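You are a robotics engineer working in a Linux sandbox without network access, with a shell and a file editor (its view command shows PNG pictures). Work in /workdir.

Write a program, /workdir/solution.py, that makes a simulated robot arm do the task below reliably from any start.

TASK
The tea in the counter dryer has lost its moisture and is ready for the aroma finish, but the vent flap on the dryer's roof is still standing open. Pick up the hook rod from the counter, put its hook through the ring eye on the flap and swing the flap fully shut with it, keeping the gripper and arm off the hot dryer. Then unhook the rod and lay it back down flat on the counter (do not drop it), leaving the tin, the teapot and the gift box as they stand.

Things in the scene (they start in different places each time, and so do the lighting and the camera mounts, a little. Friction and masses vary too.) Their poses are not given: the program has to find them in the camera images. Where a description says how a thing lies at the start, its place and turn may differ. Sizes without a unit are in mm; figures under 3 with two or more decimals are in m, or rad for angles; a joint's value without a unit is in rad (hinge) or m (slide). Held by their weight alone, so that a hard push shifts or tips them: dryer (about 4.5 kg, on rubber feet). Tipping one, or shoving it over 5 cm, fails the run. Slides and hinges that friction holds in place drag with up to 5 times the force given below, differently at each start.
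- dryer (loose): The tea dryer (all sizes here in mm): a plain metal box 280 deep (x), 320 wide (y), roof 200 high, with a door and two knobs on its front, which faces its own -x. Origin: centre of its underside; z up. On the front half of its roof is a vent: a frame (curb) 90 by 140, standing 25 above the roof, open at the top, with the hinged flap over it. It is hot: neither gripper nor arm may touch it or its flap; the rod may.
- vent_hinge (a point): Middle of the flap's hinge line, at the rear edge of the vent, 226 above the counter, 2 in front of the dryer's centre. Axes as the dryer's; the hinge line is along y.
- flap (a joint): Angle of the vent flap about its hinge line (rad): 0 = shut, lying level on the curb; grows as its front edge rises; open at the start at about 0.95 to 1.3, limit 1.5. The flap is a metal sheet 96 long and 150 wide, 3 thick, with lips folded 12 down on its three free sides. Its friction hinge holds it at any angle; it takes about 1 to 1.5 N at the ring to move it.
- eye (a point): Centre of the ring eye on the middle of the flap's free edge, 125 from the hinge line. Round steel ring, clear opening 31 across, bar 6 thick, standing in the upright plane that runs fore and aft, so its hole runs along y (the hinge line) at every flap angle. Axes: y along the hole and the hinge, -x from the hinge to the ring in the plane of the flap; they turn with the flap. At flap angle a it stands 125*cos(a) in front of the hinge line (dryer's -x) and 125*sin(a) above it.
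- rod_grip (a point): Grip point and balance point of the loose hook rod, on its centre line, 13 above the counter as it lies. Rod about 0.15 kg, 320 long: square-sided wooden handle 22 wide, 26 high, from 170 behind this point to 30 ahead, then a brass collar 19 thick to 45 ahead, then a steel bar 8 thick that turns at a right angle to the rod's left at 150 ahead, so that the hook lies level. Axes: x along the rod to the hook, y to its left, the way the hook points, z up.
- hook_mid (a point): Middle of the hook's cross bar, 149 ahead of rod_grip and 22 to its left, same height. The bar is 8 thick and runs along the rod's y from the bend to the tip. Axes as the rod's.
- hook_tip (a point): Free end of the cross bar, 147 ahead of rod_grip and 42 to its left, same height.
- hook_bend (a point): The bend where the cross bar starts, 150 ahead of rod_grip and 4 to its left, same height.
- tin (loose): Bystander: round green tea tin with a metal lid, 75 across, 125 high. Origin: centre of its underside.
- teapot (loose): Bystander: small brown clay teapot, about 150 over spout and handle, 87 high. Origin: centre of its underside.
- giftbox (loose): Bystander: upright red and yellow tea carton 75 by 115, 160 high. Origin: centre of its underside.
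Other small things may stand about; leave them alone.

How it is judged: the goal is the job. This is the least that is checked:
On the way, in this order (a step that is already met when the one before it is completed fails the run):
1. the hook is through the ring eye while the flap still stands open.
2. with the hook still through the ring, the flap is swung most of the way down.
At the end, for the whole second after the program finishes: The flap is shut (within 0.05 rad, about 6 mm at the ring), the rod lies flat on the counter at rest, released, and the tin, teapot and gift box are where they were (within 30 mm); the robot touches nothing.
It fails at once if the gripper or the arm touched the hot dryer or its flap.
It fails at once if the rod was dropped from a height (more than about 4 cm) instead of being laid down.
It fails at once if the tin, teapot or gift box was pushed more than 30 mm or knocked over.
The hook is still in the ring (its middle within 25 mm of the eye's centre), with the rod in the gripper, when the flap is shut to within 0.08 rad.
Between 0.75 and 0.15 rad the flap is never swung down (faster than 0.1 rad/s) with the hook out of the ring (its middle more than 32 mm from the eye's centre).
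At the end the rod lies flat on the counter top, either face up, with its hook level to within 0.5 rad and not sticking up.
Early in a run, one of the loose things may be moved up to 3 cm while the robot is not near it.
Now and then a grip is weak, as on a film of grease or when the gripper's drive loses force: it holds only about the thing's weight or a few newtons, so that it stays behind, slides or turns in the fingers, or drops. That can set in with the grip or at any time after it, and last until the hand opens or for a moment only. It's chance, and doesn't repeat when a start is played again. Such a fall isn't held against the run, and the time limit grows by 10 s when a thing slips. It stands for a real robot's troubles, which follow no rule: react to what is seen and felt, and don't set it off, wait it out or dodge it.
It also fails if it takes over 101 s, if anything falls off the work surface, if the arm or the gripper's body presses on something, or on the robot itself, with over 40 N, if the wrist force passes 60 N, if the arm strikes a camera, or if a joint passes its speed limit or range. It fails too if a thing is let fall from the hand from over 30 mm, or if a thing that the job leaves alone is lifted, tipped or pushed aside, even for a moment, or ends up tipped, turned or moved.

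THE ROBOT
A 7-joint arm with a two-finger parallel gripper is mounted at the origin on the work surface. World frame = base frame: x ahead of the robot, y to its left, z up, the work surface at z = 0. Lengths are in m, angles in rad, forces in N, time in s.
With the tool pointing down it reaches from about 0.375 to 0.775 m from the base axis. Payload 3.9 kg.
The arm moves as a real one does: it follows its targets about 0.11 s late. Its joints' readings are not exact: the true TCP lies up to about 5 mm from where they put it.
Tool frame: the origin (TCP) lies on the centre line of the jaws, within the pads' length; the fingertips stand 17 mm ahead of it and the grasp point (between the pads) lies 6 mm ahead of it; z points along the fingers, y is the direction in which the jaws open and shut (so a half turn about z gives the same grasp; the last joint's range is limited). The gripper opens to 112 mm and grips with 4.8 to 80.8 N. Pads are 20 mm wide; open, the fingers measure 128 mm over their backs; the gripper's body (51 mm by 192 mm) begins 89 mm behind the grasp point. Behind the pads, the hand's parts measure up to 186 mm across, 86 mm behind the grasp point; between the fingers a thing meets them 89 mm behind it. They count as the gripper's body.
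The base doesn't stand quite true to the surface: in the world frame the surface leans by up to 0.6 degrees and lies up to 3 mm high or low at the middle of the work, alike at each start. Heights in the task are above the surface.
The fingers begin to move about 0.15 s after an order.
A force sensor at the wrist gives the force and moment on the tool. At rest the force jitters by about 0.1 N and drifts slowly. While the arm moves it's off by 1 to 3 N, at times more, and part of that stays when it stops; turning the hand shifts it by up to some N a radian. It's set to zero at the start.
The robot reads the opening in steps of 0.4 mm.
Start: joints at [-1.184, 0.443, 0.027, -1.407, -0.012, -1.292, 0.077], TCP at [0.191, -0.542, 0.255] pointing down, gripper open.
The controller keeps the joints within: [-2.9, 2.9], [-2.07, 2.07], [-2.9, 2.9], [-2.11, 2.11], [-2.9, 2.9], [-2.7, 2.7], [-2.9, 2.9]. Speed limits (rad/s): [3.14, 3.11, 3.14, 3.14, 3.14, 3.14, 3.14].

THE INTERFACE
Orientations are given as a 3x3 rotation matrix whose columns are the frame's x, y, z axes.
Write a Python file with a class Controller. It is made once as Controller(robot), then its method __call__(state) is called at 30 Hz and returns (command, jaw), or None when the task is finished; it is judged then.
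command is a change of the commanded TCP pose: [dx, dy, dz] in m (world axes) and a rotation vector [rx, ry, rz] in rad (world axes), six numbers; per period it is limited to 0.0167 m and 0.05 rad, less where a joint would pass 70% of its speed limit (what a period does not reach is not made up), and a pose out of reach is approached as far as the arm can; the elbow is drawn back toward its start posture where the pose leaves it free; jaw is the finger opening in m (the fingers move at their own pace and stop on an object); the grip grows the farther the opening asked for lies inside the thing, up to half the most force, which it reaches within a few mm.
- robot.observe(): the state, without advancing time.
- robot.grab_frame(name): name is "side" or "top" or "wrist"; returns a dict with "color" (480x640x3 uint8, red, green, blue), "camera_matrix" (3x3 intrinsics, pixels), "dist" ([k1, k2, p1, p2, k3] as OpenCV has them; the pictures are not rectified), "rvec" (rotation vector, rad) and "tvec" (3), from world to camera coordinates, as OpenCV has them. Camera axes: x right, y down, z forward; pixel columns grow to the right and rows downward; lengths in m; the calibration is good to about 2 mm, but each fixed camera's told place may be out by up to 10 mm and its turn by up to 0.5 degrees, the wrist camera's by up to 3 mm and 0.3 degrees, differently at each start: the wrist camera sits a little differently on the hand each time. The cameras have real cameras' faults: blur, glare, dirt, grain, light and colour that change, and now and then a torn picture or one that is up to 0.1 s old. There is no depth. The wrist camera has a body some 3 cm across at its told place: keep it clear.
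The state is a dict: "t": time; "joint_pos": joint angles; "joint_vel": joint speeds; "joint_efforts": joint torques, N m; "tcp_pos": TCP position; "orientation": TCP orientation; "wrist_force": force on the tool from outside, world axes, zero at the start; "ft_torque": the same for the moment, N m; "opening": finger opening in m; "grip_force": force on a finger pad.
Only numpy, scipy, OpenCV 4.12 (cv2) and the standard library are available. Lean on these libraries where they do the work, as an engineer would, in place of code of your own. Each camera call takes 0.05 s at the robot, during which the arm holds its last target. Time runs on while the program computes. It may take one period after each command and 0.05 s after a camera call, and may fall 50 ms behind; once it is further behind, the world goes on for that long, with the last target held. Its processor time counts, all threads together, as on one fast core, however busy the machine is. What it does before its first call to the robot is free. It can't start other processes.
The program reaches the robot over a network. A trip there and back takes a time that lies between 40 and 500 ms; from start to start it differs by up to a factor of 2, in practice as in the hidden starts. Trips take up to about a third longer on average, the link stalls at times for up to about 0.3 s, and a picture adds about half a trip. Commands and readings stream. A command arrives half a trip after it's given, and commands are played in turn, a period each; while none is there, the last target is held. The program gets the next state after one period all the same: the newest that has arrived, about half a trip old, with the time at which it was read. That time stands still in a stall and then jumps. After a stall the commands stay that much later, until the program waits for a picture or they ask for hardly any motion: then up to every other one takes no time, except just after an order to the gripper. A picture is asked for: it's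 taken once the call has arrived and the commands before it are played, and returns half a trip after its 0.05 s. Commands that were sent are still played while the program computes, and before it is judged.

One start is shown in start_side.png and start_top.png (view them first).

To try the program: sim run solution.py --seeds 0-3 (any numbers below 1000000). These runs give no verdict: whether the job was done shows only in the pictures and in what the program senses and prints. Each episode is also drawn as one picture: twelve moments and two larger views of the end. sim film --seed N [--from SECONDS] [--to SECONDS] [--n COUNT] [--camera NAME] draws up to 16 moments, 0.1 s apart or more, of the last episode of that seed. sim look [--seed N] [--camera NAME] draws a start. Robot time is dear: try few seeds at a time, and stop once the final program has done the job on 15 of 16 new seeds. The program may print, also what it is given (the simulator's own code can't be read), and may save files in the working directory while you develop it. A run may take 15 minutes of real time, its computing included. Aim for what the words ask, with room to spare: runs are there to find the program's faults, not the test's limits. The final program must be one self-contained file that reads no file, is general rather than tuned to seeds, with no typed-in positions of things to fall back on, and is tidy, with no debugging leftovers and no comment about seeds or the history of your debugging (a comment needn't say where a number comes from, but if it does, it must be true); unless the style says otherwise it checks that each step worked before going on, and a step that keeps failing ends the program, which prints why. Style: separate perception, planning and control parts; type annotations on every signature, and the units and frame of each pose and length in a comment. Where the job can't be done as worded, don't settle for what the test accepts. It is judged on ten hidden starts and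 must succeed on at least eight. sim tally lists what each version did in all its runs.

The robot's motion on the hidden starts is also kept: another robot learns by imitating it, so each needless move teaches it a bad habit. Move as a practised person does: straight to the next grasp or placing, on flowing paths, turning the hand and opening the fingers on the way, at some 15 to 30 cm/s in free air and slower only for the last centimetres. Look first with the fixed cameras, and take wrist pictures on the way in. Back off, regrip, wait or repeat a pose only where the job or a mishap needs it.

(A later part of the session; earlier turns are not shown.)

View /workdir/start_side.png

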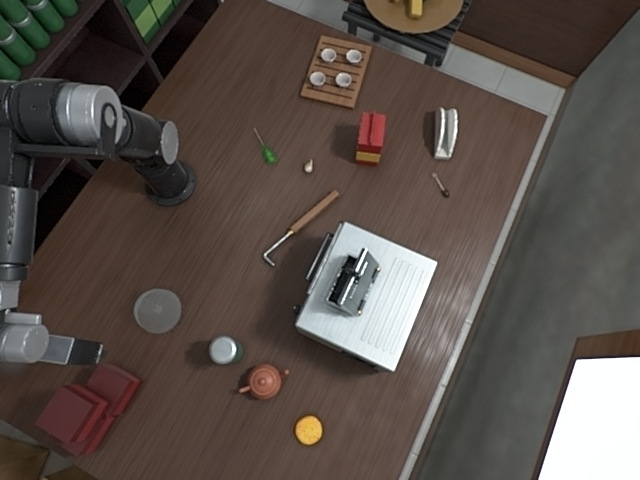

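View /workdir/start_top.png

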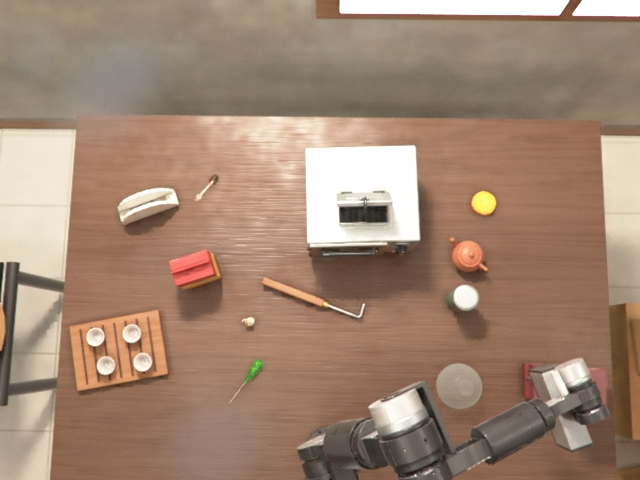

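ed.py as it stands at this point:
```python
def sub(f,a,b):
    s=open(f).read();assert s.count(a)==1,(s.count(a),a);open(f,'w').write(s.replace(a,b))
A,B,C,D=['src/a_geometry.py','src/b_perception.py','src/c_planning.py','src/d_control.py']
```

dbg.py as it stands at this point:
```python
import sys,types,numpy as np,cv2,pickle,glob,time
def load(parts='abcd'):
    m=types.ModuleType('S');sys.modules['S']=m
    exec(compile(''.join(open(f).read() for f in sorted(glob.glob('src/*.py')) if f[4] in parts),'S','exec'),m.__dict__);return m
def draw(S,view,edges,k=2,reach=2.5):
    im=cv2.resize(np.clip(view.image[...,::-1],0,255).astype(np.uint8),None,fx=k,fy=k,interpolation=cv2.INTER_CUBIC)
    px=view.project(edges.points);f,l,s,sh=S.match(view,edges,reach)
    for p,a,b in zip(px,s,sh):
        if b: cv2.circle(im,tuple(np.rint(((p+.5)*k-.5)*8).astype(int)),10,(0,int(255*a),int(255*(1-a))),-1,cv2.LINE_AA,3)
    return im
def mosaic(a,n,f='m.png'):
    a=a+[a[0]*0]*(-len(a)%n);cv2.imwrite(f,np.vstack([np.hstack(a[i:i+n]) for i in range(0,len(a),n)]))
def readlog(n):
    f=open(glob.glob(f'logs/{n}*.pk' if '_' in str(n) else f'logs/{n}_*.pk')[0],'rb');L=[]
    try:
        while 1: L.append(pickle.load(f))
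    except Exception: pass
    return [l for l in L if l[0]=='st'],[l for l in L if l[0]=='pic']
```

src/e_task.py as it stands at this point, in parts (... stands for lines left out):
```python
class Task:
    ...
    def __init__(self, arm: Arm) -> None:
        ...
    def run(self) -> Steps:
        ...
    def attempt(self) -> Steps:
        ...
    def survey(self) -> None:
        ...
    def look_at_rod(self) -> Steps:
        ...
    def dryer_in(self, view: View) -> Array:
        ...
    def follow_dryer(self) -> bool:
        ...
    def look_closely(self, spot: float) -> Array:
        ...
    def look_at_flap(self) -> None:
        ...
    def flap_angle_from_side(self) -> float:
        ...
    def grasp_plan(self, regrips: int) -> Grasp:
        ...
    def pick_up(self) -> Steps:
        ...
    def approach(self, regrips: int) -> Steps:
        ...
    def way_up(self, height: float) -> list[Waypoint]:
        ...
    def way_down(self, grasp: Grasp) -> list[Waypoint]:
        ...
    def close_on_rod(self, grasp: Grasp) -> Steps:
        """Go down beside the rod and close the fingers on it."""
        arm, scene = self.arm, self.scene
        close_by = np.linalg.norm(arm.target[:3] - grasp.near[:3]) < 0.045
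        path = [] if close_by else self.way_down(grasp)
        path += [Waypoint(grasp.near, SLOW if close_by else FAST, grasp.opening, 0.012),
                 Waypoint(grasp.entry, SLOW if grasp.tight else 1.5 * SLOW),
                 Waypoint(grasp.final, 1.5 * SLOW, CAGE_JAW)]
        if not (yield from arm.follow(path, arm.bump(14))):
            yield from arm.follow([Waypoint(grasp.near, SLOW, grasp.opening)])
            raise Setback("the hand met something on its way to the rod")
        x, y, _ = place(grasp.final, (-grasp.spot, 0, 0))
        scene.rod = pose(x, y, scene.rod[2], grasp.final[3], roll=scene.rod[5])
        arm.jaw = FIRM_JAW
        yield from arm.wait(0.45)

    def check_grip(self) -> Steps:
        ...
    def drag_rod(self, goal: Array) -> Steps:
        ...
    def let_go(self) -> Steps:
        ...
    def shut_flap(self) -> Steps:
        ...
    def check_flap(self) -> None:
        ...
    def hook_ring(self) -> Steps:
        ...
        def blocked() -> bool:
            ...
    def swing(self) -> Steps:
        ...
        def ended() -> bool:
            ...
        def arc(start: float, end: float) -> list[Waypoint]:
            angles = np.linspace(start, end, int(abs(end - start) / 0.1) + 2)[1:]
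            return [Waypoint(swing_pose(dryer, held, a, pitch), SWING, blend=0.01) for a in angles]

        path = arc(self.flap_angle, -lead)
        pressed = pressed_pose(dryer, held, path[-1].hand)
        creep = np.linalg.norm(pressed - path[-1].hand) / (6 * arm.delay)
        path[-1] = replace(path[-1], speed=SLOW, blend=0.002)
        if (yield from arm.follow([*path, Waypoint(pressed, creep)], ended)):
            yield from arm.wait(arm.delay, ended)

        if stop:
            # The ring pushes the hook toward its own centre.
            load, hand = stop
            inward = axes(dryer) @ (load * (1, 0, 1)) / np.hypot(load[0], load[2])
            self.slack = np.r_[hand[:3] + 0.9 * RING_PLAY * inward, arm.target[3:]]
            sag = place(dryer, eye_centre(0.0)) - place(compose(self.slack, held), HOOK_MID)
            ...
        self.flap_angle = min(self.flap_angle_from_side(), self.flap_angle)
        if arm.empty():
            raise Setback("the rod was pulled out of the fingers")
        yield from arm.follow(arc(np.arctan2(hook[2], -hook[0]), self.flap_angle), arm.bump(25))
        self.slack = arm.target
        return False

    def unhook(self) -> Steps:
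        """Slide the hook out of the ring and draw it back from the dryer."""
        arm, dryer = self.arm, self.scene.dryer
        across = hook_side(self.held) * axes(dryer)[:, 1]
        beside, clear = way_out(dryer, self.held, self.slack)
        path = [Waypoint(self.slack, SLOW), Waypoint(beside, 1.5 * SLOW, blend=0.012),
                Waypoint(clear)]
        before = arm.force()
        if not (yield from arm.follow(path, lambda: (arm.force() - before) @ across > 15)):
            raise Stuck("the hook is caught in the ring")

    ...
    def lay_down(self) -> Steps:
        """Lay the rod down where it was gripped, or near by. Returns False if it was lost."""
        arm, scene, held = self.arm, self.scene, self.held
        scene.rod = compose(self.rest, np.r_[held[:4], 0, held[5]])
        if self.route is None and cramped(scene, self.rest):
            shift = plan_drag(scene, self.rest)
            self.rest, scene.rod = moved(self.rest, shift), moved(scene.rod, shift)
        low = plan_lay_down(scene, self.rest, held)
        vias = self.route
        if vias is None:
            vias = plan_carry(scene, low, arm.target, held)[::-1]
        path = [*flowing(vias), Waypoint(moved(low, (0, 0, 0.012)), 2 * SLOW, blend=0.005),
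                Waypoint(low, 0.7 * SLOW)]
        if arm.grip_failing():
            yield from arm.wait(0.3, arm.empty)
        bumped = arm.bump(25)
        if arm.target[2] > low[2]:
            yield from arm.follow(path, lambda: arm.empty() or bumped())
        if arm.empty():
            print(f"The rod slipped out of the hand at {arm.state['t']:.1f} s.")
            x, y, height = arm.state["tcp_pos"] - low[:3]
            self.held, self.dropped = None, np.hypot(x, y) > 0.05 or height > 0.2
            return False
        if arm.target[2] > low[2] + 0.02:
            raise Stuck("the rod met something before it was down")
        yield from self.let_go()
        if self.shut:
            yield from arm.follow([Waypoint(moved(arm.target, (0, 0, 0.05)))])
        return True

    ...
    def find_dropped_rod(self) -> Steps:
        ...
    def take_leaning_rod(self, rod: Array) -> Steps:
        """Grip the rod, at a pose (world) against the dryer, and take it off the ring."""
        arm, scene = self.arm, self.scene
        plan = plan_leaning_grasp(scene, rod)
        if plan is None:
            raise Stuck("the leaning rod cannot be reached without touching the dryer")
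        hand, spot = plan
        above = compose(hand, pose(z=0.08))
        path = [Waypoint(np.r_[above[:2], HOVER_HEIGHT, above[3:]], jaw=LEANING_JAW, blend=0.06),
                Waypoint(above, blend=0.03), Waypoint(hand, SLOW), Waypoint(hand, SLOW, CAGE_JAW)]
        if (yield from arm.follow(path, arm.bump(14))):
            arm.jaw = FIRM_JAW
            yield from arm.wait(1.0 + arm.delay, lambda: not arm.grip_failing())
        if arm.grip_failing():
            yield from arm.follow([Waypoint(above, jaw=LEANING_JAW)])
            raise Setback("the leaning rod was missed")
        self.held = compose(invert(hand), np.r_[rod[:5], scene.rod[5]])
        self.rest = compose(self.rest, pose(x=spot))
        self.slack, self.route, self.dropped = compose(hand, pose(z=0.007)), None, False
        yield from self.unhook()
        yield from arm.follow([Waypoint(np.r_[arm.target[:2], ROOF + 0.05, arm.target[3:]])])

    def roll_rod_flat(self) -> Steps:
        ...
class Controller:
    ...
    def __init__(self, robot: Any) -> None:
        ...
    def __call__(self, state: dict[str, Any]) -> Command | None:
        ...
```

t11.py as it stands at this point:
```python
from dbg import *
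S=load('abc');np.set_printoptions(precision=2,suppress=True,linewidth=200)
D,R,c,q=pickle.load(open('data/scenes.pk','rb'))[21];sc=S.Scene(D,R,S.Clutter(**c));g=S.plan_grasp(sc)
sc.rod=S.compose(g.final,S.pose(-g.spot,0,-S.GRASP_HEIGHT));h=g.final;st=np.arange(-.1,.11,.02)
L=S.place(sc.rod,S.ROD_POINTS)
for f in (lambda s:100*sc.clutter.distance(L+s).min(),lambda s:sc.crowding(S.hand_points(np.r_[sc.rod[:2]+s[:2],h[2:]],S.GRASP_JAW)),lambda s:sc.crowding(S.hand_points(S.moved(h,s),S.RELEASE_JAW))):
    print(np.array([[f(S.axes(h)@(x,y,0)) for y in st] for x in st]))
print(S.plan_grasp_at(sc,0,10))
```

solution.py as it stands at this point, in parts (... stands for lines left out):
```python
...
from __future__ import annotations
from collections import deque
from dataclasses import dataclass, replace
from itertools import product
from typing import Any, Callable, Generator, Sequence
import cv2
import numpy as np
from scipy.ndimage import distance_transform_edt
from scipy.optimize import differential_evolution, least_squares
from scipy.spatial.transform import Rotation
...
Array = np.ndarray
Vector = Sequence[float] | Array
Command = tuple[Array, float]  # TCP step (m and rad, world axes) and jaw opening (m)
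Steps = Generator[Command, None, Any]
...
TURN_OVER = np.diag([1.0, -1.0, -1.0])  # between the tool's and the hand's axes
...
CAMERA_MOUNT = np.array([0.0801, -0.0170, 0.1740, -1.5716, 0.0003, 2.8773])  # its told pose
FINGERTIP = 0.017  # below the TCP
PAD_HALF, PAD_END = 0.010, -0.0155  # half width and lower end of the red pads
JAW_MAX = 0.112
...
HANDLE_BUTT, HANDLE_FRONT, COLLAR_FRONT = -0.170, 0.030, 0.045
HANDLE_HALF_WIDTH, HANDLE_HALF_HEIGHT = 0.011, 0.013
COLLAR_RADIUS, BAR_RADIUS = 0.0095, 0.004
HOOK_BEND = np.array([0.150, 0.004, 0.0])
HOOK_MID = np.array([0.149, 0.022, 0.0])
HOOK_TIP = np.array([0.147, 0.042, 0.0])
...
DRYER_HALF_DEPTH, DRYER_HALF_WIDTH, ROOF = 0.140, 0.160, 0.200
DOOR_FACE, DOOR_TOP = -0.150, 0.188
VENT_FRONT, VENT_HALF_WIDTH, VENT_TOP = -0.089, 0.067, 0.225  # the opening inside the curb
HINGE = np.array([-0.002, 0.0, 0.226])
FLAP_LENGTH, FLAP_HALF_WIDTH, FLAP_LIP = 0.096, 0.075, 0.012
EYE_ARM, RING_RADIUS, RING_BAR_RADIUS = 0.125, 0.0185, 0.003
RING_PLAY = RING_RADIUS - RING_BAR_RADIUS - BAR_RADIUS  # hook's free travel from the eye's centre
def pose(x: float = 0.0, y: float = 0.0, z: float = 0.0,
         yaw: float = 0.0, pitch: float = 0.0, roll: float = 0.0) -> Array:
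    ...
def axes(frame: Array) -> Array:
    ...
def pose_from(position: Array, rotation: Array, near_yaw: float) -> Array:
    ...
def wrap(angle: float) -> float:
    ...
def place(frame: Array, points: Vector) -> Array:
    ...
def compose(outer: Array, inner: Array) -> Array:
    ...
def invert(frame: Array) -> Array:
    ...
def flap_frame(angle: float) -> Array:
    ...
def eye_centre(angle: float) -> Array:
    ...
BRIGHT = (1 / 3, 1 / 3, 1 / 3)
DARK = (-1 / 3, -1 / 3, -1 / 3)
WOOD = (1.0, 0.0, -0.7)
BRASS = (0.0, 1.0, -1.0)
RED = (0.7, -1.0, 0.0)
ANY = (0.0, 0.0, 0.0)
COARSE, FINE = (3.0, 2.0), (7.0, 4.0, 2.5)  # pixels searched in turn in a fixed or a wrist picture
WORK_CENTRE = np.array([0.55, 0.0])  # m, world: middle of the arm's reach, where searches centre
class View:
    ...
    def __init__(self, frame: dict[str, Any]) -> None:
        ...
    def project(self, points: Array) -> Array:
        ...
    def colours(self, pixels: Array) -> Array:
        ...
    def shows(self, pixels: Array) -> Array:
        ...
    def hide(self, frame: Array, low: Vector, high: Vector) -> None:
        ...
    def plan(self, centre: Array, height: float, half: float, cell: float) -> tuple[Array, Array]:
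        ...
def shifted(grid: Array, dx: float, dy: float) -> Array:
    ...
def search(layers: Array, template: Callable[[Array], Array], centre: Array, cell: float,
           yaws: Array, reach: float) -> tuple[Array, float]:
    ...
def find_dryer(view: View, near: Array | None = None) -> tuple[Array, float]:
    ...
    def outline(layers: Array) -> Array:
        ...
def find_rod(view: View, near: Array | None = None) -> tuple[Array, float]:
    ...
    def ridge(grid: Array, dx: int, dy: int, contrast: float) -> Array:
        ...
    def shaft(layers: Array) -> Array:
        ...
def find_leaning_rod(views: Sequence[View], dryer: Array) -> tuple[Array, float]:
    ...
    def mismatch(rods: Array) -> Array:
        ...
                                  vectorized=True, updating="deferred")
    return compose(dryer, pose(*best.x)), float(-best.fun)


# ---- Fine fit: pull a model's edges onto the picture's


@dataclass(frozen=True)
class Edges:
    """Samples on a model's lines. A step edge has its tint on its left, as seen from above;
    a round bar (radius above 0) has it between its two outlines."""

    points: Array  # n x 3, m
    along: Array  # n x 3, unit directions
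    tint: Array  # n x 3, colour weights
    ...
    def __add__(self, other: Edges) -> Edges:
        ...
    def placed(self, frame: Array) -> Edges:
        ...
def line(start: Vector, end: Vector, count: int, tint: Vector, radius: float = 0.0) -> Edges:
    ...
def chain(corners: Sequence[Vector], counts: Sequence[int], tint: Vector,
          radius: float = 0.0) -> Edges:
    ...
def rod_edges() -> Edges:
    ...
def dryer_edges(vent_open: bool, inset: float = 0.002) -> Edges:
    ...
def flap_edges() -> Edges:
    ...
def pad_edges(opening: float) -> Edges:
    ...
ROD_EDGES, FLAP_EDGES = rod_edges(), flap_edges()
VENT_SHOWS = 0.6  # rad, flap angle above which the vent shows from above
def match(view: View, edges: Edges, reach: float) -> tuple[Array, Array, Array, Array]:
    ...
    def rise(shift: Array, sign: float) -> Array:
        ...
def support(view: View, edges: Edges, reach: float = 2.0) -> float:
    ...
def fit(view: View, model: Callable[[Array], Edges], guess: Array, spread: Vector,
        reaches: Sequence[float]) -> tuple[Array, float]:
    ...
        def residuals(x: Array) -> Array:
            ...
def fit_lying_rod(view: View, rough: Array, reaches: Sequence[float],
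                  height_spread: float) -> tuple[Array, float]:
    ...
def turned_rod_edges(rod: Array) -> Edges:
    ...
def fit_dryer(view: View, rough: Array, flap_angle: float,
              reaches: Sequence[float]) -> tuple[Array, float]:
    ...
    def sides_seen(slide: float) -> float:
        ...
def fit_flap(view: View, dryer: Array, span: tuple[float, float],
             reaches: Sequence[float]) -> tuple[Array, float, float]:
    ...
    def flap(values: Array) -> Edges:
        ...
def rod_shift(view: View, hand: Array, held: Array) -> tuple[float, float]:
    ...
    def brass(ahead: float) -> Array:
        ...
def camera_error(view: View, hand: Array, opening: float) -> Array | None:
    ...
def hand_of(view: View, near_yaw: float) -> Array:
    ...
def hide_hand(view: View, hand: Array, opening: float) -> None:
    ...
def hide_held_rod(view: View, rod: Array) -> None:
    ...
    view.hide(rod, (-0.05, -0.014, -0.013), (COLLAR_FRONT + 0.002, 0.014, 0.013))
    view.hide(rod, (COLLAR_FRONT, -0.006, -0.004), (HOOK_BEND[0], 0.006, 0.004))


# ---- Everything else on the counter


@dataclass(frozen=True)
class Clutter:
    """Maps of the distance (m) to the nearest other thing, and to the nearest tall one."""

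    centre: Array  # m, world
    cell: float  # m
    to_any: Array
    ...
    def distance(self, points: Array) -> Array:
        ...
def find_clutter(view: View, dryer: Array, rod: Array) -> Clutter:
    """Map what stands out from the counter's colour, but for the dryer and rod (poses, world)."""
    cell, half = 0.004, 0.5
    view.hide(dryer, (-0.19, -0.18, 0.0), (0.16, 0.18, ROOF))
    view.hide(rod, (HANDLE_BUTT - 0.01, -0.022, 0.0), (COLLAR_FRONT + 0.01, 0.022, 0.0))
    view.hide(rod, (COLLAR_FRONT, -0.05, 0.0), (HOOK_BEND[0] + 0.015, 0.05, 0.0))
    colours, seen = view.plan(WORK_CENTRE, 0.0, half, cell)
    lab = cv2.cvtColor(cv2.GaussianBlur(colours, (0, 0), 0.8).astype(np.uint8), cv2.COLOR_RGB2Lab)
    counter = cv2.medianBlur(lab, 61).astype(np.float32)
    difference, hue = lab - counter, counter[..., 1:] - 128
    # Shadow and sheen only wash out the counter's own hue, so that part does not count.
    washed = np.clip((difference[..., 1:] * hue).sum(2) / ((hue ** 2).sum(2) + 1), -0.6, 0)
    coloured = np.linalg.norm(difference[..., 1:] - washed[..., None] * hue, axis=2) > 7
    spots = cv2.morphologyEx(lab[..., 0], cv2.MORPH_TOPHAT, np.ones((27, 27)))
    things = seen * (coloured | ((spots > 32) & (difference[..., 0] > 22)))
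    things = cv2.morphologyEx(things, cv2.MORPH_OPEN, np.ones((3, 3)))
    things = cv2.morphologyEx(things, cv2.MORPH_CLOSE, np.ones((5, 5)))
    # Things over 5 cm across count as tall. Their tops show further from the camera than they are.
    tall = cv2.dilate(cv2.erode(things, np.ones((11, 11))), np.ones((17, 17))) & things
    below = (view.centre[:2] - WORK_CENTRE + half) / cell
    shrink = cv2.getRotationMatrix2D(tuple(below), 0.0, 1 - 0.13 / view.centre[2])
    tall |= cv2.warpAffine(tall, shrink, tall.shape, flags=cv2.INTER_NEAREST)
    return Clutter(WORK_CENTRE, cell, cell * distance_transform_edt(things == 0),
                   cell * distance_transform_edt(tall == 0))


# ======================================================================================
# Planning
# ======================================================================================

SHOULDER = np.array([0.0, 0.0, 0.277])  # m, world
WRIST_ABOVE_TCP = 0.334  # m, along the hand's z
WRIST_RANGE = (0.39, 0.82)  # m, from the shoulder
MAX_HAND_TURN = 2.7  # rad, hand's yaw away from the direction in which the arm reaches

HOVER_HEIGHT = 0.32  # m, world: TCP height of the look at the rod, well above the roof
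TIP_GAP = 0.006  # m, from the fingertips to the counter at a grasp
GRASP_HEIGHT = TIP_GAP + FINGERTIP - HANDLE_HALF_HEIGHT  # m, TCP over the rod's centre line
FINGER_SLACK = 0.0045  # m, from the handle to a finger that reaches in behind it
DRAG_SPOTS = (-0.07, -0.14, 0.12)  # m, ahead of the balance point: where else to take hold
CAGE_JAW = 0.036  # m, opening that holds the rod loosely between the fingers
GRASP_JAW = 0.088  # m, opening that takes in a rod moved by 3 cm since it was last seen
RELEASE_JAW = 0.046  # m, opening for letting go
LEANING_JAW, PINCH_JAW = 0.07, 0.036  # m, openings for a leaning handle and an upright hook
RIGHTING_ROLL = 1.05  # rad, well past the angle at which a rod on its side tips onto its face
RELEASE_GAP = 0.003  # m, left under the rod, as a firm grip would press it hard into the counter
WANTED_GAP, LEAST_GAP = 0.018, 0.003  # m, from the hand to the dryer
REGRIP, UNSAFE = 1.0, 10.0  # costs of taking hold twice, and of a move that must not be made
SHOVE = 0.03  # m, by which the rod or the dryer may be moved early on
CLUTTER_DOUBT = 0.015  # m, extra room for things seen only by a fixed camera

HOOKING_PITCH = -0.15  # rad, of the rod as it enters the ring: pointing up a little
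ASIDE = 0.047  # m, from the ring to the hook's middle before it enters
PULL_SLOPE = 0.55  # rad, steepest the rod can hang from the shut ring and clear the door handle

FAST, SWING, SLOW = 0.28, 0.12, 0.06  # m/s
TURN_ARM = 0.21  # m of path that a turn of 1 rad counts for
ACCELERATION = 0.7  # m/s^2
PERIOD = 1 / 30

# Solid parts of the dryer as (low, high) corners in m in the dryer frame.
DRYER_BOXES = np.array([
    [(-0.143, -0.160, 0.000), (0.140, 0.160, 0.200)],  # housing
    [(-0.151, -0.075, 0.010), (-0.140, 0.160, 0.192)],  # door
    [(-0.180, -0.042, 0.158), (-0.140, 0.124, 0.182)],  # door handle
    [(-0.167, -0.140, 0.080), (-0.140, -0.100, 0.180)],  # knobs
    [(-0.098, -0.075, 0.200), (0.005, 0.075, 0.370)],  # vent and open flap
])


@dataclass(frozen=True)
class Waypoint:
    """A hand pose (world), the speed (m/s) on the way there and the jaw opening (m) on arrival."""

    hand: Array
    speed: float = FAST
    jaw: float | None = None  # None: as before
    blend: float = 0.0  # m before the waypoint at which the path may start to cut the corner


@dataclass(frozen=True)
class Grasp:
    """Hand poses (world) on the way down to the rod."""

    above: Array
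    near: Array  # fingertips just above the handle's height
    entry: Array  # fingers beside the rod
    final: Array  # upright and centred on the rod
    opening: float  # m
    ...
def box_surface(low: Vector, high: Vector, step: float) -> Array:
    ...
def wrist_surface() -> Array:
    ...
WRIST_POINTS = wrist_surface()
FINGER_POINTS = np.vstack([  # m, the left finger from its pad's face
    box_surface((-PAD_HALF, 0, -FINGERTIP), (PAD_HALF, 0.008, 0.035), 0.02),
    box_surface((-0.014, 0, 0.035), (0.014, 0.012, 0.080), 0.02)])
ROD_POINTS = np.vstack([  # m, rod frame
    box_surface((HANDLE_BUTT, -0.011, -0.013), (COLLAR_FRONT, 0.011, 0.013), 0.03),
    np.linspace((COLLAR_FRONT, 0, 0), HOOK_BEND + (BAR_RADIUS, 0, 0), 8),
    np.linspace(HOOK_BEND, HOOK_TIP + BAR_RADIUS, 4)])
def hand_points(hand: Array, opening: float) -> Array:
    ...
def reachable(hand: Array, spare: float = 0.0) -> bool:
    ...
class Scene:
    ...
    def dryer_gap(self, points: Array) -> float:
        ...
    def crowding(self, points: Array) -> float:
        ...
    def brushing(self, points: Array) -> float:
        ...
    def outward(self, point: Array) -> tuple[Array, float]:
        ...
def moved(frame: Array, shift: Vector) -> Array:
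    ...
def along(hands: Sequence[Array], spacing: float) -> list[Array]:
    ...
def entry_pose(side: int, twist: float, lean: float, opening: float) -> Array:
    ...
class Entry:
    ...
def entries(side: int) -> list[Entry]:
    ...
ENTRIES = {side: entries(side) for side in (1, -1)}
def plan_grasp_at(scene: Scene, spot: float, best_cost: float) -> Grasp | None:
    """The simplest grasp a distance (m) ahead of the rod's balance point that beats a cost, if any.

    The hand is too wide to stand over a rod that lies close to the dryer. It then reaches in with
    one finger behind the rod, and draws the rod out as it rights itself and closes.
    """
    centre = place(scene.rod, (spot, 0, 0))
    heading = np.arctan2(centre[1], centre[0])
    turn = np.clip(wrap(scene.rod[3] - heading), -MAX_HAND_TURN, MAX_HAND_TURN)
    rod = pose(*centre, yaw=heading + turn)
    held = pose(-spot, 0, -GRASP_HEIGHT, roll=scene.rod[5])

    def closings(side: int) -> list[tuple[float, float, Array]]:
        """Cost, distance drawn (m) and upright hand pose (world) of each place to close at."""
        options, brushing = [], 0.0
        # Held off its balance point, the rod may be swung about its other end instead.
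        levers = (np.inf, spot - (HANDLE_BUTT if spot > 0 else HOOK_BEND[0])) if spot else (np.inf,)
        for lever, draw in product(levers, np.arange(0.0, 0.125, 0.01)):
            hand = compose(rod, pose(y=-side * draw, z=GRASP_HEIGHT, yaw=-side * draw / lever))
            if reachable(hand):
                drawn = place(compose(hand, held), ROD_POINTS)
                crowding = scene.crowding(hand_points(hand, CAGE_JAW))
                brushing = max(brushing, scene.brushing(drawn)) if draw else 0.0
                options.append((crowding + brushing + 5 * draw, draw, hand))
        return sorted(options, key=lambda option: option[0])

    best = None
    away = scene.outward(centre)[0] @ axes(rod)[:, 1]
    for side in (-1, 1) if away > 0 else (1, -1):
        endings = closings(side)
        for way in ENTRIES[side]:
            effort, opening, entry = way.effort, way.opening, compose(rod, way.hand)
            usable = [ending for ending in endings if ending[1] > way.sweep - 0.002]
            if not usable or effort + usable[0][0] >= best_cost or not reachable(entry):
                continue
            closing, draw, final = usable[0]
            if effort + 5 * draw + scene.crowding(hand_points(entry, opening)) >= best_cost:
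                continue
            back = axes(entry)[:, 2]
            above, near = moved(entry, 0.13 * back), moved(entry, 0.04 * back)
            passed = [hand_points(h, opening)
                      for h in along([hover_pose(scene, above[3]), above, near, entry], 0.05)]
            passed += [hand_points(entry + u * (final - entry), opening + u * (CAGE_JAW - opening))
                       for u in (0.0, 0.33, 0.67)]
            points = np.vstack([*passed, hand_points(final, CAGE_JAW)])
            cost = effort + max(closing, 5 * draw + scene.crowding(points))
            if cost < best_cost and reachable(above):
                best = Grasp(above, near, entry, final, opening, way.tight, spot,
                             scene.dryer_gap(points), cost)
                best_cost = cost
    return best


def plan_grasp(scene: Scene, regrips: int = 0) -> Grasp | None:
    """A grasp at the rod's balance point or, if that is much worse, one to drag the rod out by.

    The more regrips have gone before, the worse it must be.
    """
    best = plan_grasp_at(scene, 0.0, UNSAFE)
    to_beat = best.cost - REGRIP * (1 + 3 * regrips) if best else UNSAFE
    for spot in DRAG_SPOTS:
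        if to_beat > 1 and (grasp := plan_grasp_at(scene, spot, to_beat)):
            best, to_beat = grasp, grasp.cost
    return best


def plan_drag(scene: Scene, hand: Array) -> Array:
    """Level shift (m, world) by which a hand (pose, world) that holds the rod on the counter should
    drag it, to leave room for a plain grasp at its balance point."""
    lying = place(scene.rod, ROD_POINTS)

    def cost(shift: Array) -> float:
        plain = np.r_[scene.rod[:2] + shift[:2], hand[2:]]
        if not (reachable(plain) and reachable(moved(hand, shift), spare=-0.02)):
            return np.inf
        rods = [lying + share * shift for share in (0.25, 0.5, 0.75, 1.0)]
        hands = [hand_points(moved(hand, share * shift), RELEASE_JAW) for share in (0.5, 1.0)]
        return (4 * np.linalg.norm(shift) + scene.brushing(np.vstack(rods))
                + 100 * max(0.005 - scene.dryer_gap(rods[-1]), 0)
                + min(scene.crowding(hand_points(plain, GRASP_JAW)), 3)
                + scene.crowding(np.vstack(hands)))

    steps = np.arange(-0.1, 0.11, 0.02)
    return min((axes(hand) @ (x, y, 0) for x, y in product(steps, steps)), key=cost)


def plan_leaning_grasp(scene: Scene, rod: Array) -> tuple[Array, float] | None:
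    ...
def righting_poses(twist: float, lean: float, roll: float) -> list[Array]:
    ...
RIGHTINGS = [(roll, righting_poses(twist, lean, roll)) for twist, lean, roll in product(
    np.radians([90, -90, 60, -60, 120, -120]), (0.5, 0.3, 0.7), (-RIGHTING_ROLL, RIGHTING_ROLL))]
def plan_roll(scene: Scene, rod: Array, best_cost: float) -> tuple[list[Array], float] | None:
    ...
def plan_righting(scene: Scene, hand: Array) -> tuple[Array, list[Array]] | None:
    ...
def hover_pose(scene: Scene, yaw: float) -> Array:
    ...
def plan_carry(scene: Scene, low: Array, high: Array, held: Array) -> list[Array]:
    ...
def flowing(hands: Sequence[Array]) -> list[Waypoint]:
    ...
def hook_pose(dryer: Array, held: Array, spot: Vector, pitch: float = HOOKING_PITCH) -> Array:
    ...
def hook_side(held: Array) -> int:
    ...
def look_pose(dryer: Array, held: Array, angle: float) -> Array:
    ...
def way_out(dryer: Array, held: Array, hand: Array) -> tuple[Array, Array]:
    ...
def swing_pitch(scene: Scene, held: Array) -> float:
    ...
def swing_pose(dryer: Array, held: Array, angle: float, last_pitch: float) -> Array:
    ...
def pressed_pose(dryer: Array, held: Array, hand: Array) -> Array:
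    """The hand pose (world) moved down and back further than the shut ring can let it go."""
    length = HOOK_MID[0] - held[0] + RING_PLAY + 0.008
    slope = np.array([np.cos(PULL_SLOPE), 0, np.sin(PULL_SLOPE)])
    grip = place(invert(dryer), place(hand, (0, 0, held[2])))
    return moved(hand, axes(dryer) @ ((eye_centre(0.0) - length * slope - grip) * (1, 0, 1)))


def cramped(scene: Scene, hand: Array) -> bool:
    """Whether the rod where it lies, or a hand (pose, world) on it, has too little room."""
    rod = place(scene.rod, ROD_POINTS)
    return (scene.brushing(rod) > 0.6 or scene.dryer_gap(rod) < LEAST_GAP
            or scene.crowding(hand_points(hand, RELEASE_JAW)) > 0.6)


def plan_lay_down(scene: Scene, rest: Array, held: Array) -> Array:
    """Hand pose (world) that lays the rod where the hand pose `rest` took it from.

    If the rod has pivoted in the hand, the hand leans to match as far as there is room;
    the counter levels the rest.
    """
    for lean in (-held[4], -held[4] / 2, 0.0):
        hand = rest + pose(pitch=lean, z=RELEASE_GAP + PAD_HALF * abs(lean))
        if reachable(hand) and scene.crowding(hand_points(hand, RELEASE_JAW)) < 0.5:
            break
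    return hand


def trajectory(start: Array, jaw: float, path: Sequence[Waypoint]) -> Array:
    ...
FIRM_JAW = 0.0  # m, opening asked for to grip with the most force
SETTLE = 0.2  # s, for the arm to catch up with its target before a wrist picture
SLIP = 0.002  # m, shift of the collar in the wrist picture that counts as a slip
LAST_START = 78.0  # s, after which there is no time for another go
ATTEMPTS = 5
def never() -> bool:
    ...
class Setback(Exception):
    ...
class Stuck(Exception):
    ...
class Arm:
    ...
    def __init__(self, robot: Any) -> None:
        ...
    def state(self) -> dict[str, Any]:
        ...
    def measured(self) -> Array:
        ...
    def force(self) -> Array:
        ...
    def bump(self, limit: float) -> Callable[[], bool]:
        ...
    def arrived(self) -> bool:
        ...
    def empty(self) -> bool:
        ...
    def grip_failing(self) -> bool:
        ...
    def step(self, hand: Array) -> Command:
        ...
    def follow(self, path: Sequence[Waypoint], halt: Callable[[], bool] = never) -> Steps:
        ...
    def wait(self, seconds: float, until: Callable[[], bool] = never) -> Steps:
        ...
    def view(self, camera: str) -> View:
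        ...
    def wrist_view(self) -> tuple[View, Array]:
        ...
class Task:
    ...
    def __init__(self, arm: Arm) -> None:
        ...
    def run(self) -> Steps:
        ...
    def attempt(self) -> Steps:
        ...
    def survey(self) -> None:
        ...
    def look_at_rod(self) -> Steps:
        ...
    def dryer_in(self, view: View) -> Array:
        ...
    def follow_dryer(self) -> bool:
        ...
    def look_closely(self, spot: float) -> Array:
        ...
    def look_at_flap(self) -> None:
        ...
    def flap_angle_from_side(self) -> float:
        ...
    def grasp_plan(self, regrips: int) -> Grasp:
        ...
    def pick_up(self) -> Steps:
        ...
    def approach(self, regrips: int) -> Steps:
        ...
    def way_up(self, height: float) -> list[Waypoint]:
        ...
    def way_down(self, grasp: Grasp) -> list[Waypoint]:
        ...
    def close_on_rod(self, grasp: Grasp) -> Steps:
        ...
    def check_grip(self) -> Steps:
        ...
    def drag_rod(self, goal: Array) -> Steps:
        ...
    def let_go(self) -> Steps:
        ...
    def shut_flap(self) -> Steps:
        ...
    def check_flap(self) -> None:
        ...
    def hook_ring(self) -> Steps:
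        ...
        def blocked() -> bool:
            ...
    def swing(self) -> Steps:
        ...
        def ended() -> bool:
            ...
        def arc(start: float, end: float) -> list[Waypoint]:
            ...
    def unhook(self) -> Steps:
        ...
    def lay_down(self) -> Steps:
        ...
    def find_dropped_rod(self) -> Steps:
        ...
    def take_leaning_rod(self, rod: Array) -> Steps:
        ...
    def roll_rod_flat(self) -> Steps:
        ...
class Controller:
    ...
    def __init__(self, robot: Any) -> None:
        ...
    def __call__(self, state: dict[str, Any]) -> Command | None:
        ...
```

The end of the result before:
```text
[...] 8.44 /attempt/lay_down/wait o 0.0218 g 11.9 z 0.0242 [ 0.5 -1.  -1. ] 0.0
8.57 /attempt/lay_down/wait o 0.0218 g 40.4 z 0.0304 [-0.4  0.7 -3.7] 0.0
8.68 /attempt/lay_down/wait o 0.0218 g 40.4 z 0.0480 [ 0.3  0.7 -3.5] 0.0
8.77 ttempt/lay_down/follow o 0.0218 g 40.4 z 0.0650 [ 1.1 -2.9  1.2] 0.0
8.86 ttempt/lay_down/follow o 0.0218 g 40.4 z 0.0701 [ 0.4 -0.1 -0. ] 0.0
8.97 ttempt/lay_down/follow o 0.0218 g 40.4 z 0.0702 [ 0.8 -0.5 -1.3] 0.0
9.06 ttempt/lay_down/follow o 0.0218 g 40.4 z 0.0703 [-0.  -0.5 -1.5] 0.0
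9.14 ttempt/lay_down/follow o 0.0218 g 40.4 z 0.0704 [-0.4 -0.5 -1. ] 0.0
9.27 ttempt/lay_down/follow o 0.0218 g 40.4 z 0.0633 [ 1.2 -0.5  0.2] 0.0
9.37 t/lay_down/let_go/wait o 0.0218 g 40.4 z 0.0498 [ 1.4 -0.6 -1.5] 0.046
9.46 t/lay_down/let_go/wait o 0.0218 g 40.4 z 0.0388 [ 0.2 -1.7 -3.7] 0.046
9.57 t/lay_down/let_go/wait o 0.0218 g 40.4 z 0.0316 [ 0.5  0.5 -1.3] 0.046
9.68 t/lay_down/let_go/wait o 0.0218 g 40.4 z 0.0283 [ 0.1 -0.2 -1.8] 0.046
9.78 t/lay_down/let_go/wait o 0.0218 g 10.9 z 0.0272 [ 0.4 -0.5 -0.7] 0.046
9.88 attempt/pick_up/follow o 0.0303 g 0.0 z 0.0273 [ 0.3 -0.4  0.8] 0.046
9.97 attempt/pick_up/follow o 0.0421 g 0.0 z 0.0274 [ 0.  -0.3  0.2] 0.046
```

```bash
cd /workdir && python3 - <<'E'
from ed import *
T='src/e_task.py'
sub(C,"length = HOOK_MID[0] - held[0] +","length = HOOK_MID[0] + held[0] +")
sub(C,'''def cramped(''','''def pivoted(dryer: Array, held: Array, hand: Array, angle: float) -> tuple[Array, Array]:
    """If the rod has pivoted to point from a hand (pose, world) at the ring at a flap angle (rad):
    the hand pose that centres the hook in the ring, and the rod's pose in the hand frame."""
    ring = place(invert(hand), place(dryer, eye_centre(angle)))
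    reach = (ring - (0, 0, held[2])) * (1, 0, 1)
    excess = reach * (1 - (HOOK_MID[0] + held[0]) / np.linalg.norm(reach))
    pitch = min(-np.arctan2(reach[2], reach[0]), 0.0)
    return compose(hand, pose(*excess)), np.r_[held[:4], pitch, held[5]]


def cramped(''')
s=open(T).read()
a=s.index("            sag = place(");b=s.index("    def unhook")
sub(T,s[a:b],'''            self.held, self.flap_angle = pivoted(dryer, held, self.slack, 0.0)[1], 0.0
            return True
        start, seen = self.flap_angle, self.flap_angle_from_side()
        self.flap_angle, self.gap = min(seen, start), 3 * RELEASE_GAP
        if arm.empty():
            raise Setback("the rod was pulled out of the fingers")
        if seen > max(start - 0.25, 0.4):  # the flap has not followed: retrace the arc
            hook = place(invert(dryer), place(compose(arm.target, held), HOOK_MID)) - HINGE
            yield from arm.follow(arc(np.arctan2(hook[2], -hook[0]), start), arm.bump(25))
            self.slack = arm.target
        else:
            self.slack, self.held = pivoted(dryer, held, arm.target, self.flap_angle)
        return False

''')
# release gap: larger whenever the go ended in a setback
s=open(T).read().replace("self.flap_angle, self.gap = min(seen, start), 3 * RELEASE_GAP","self.flap_angle = min(seen, start)");open(T,'w').write(s)
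sub(T,"        low = plan_lay_down(scene, self.rest, held)\n","""        # After a setback the rod may have sunk in the fingers, so it gets more room.
        low = plan_lay_down(scene, self.rest, held, RELEASE_GAP * (1 if self.shut else 3))
""")
sub(C,'''def plan_lay_down(scene: Scene, rest: Array, held: Array) -> Array:
    """Hand pose (world) that lays the rod where the hand pose `rest` took it from.
''','''def plan_lay_down(scene: Scene, rest: Array, held: Array, gap: float) -> Array:
    """Hand pose (world) that lays the rod a gap (m) above where the hand pose `rest` holds it.
''')
sub(C,"z=RELEASE_GAP + PAD_HALF","z=gap + PAD_HALF")
sub(T,'''        if arm.grip_failing():
            yield from arm.wait(0.3, arm.empty)
''','''        if arm.state["opening"] < 1.6 * HANDLE_HALF_WIDTH:  # the fingers are closing on nothing
            yield from arm.wait(0.3, arm.empty)
''')

# ---- pinch at the cross bar
sub(C,"    final: Array  # upright and centred on the rod\n","    final: Array  # centred on the rod\n    held: Array  # the rod's pose in the hand frame once it is gripped\n")
sub(C,"best = Grasp(above, near, entry, final, opening,","best = Grasp(above, near, entry, final, held, opening,")
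sub(C,'''    heading = np.arctan2(centre[1], centre[0])
    turn = np.clip(wrap(scene.rod[3] - heading), -MAX_HAND_TURN, MAX_HAND_TURN)
    rod = pose(*centre, yaw=heading + turn)
''','''    rod = facing(centre, scene.rod[3])
''')
sub(C,'''@dataclass
class Scene:''','''def facing(point: Array, yaw: float) -> Array:
    """The upright pose (world) at a point (m) that is as near a yaw (rad) as the wrist can turn."""
    heading = np.arctan2(point[1], point[0])
    return pose(*point, yaw=heading + np.clip(wrap(yaw - heading), -MAX_HAND_TURN, MAX_HAND_TURN))


@dataclass
class Scene:''')
sub(C,'''def plan_grasp(scene''','''def plan_hook_pinch(scene: Scene, best_cost: float) -> Grasp | None:
    """A pinch on the hook's cross bar that beats a cost, if any.

    The jaws then open along the rod, so no finger has to get between it and the dryer.
    """
    bend, tip = place(scene.rod, [HOOK_BEND, HOOK_TIP])
    spot, yaw = bend + 0.65 * (tip - bend), np.arctan2(*(tip - bend)[1::-1])
    best = None
    for turn, lean in product((0.0, np.pi), np.arange(-6, 7) * 0.1):
        entry = facing(spot, yaw + turn) + pose(pitch=lean)
        if abs(wrap(entry[3] - yaw - turn)) > 0.01:
            continue
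        tips = spot + (0, 0, 0.7 * TIP_GAP + PAD_HALF * abs(np.sin(lean)) - HANDLE_HALF_HEIGHT)
        entry = moved(entry, tips - place(entry, (0, 0, -FINGERTIP)))
        above, near = compose(entry, pose(z=0.13)), compose(entry, pose(z=0.04))
        hands = [*along([hover_pose(scene, above[3]), above, near, entry], 0.03), entry]
        points = np.vstack([hand_points(hand, RELEASE_JAW) for hand in hands])
        cost = 1.5 + abs(lean) + scene.crowding(points)
        if cost < best_cost and reachable(entry) and reachable(above, spare=-0.02):
            best = Grasp(above, near, entry, entry, compose(invert(entry), scene.rod), RELEASE_JAW,
                         True, HOOK_MID[0], scene.dryer_gap(points), cost)
            best_cost = cost
    return best


def plan_grasp(scene''')
sub(C,'''            best, to_beat = grasp, grasp.cost
    return best
''','''            best, to_beat = grasp, grasp.cost
    return to_beat > 1.5 and plan_hook_pinch(scene, to_beat) or best
''')
sub(C,'''        plain = np.r_[scene.rod[:2] + shift[:2], hand[2:]]
''','''        plain = facing(scene.rod[:3] + shift + (0, 0, GRASP_HEIGHT), scene.rod[3])
''')
sub(C,'''                + min(scene.crowding(hand_points(plain, GRASP_JAW)), 3)
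''','''                + min(scene.crowding(hand_points(plain, GRASP_JAW)), awkward)
''')
sub(C,'''        return (4 * np.linalg.norm(shift)''','''        awkward = 2.5 + 30 * max(0.13 - scene.outward(plain[:3])[1], 0)  # a reach-in grasp instead
        return (4 * np.linalg.norm(shift)''')
sub(C,"min((axes(hand) @ (x, y, 0) for x, y","min((axes(pose(yaw=hand[3])) @ (x, y, 0) for x, y")
sub(T,'''        x, y, _ = place(grasp.final, (-grasp.spot, 0, 0))
        scene.rod = pose(x, y, scene.rod[2], grasp.final[3], roll=scene.rod[5])
''','''        scene.rod = pose(*compose(grasp.final, grasp.held)[:4], roll=scene.rod[5])
''')
E
cat > t15.py <<'E'
from dbg import *
S=load('abc');np.set_printoptions(precision=3,suppress=True,linewidth=200)
L=pickle.load(open('data/scenes.pk','rb'));cases=[]
for n,D,R in (('24_27475',(.7478,-.1381,0,-.1953),(.5688,-.0937,.013,1.2961)),('7_24556',(.7244,.0357,0,.0117),(.559,-.0125,.013,-1.6209))):
    t=S.View([x for x in readlog(n)[1] if x[1]=='top'][0][2]);D0=S.fit_dryer(t,S.find_dryer(t)[0],1.1,S.COARSE)[0];R0=S.fit_lying_rod(t,S.find_rod(t)[0],S.COARSE,0)[0]
    cases.append((n,S.pose(*D),S.pose(*R),S.find_clutter(t,D0,R0)))
for i,r in ((14,(-.184,.016,1.429)),(14,(-.188,.017,1.429)),(21,(-.202,.057,-1.697)),(24,(-.175,-.038,-1.617)),(39,(-.183,.028,-1.61)),(39,(-.19,.026,-1.61)),(39,(-.202,-.008,-1.61)),(54,(-.179,.027,1.323))):
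    cases.append((i,L[i][0],S.compose(L[i][0],S.pose(r[0],r[1],.013,r[2])),S.Clutter(**L[i][2])))
for i in (0,9,14,21,24,35,39,41,51,54,56): cases.append((i,L[i][0],L[i][1],S.Clutter(**L[i][2])))
for n,D,R,c in cases:
    sc=S.Scene(D,R,c);o=str(n)
    for k in range(3):
        t=time.time();g=S.plan_grasp(sc,k);t=time.time()-t
        if g is None: o+=' NONE';break
        o+=' | sp %.2f gap %.3f cost %.1f ln %.1f t %.1f'%(g.spot,g.gap,g.cost,g.entry[4],t)
        if not g.spot: break
        sc.rod=S.pose(*S.compose(g.final,g.held)[:4]);sh=S.plan_drag(sc,g.final);o+=' drag %s'%sh[:2];sc.rod=S.moved(sc.rod,sh)
    print(o)
E
python3 t15.py
```

```text
24_27475 | sp 0.15 gap 0.024 cost 1.9 ln -0.4 t 0.4 drag [-0.079  0.118] | sp 0.00 gap 0.017 cost 0.3 ln -0.0 t 0.0
7_24556 | sp 0.15 gap 0.005 cost 4.5 ln -0.6 t 0.4 drag [-0.098 -0.083] | sp 0.00 gap 0.020 cost 0.3 ln -0.0 t 0.0
14 | sp 0.15 gap 0.022 cost 1.9 ln -0.4 t 0.4 drag [-0.089 -0.11 ] | sp 0.00 gap 0.026 cost 0.0 ln -0.0 t 0.0
14 | sp 0.15 gap 0.024 cost 1.9 ln -0.4 t 0.4 drag [-0.069 -0.108] | sp 0.00 gap 0.023 cost 0.2 ln -0.0 t 0.0
21 | sp 0.15 gap 0.027 cost 1.9 ln -0.4 t 0.4 drag [-0.044 -0.008] | sp 0.12 gap 0.017 cost 0.4 ln -0.0 t 0.2 drag [-0.054 -0.062] | sp 0.00 gap 0.019 cost 0.1 ln -0.0 t 0.0
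24 | sp 0.12 gap 0.007 cost 3.0 ln 0.6 t 0.4 drag [-0.052 -0.021] | sp 0.00 gap 0.023 cost 0.0 ln -0.0 t 0.0
39 | sp 0.15 gap 0.007 cost 3.7 ln -0.5 t 0.4 drag [-0.062 -0.015] | sp 0.00 gap 0.017 cost 1.3 ln 0.6 t 0.1
39 | sp 0.15 gap 0.014 cost 2.4 ln -0.5 t 0.4 drag [-0.062 -0.015] | sp 0.00 gap 0.017 cost 1.1 ln 0.4 t 0.1
39 | sp 0.15 gap 0.017 cost 2.6 ln -0.4 t 0.5 drag [-0.056  0.045] | sp 0.00 gap 0.017 cost 0.6 ln -0.0 t 0.0
54 | sp 0.15 gap 0.015 cost 2.3 ln -0.5 t 0.5 drag [-0.097  0.033] | sp 0.00 gap 0.024 cost 0.5 ln -0.0 t 0.1
0 | sp 0.12 gap 0.019 cost 0.4 ln -0.0 t 0.3 drag [-0.051 -0.038] | sp 0.00 gap 0.021 cost 0.0 ln -0.0 t 0.0
9 | sp -0.07 gap 0.018 cost 0.7 ln -0.0 t 0.2 drag [-0.037 -0.026] | sp 0.00 gap 0.019 cost 0.0 ln -0.0 t 0.0
14 | sp 0.15 gap 0.019 cost 1.8 ln -0.3 t 0.5 drag [-0.099 -0.011] | sp 0.00 gap 0.025 cost 0.0 ln -0.0 t 0.0
21 | sp 0.12 gap 0.017 cost 1.0 ln 0.2 t 0.3 drag [-0.017  0.011] | sp 0.12 gap 0.032 cost 0.2 ln -0.0 t 0.3 drag [ 0. -0.] | sp 0.00 gap 0.009 cost 5.3 ln -0.0 t 0.1
24 | sp 0.12 gap 0.019 cost 1.2 ln 0.6 t 0.4 drag [-0.051 -0.025] | sp 0.00 gap 0.019 cost 0.0 ln -0.0 t 0.0
35 | sp -0.07 gap 0.024 cost 0.6 ln -0.0 t 0.2 drag [-0.02  -0.003] | sp 0.00 gap 0.018 cost 0.0 ln -0.0 t 0.0
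39 | sp 0.15 gap 0.019 cost 1.9 ln -0.4 t 0.5 drag [-0.081 -0.013] | sp 0.00 gap 0.016 cost 0.3 ln -0.0 t 0.1
41 | sp -0.07 gap 0.016 cost 0.8 ln -0.0 t 0.1 drag [-0.018 -0.041] | sp 0.00 gap 0.024 cost 0.0 ln -0.0 t 0.1
51 | sp -0.14 gap 0.023 cost 0.4 ln -0.0 t 0.3 drag [-0.05   0.027] | sp 0.00 gap 0.025 cost 0.0 ln -0.0 t 0.0
54 | sp -0.07 gap 0.014 cost 1.9 ln -0.6 t 0.5 drag [-0.055 -0.015] | sp 0.00 gap 0.020 cost 0.0 ln -0.0 t 0.0
56 | sp -0.07 gap 0.019 cost 0.3 ln -0.0 t 0.2 drag [-0.053  0.02 ] | sp 0.00 gap 0.028 cost 0.0 ln -0.0 t 0.0
```

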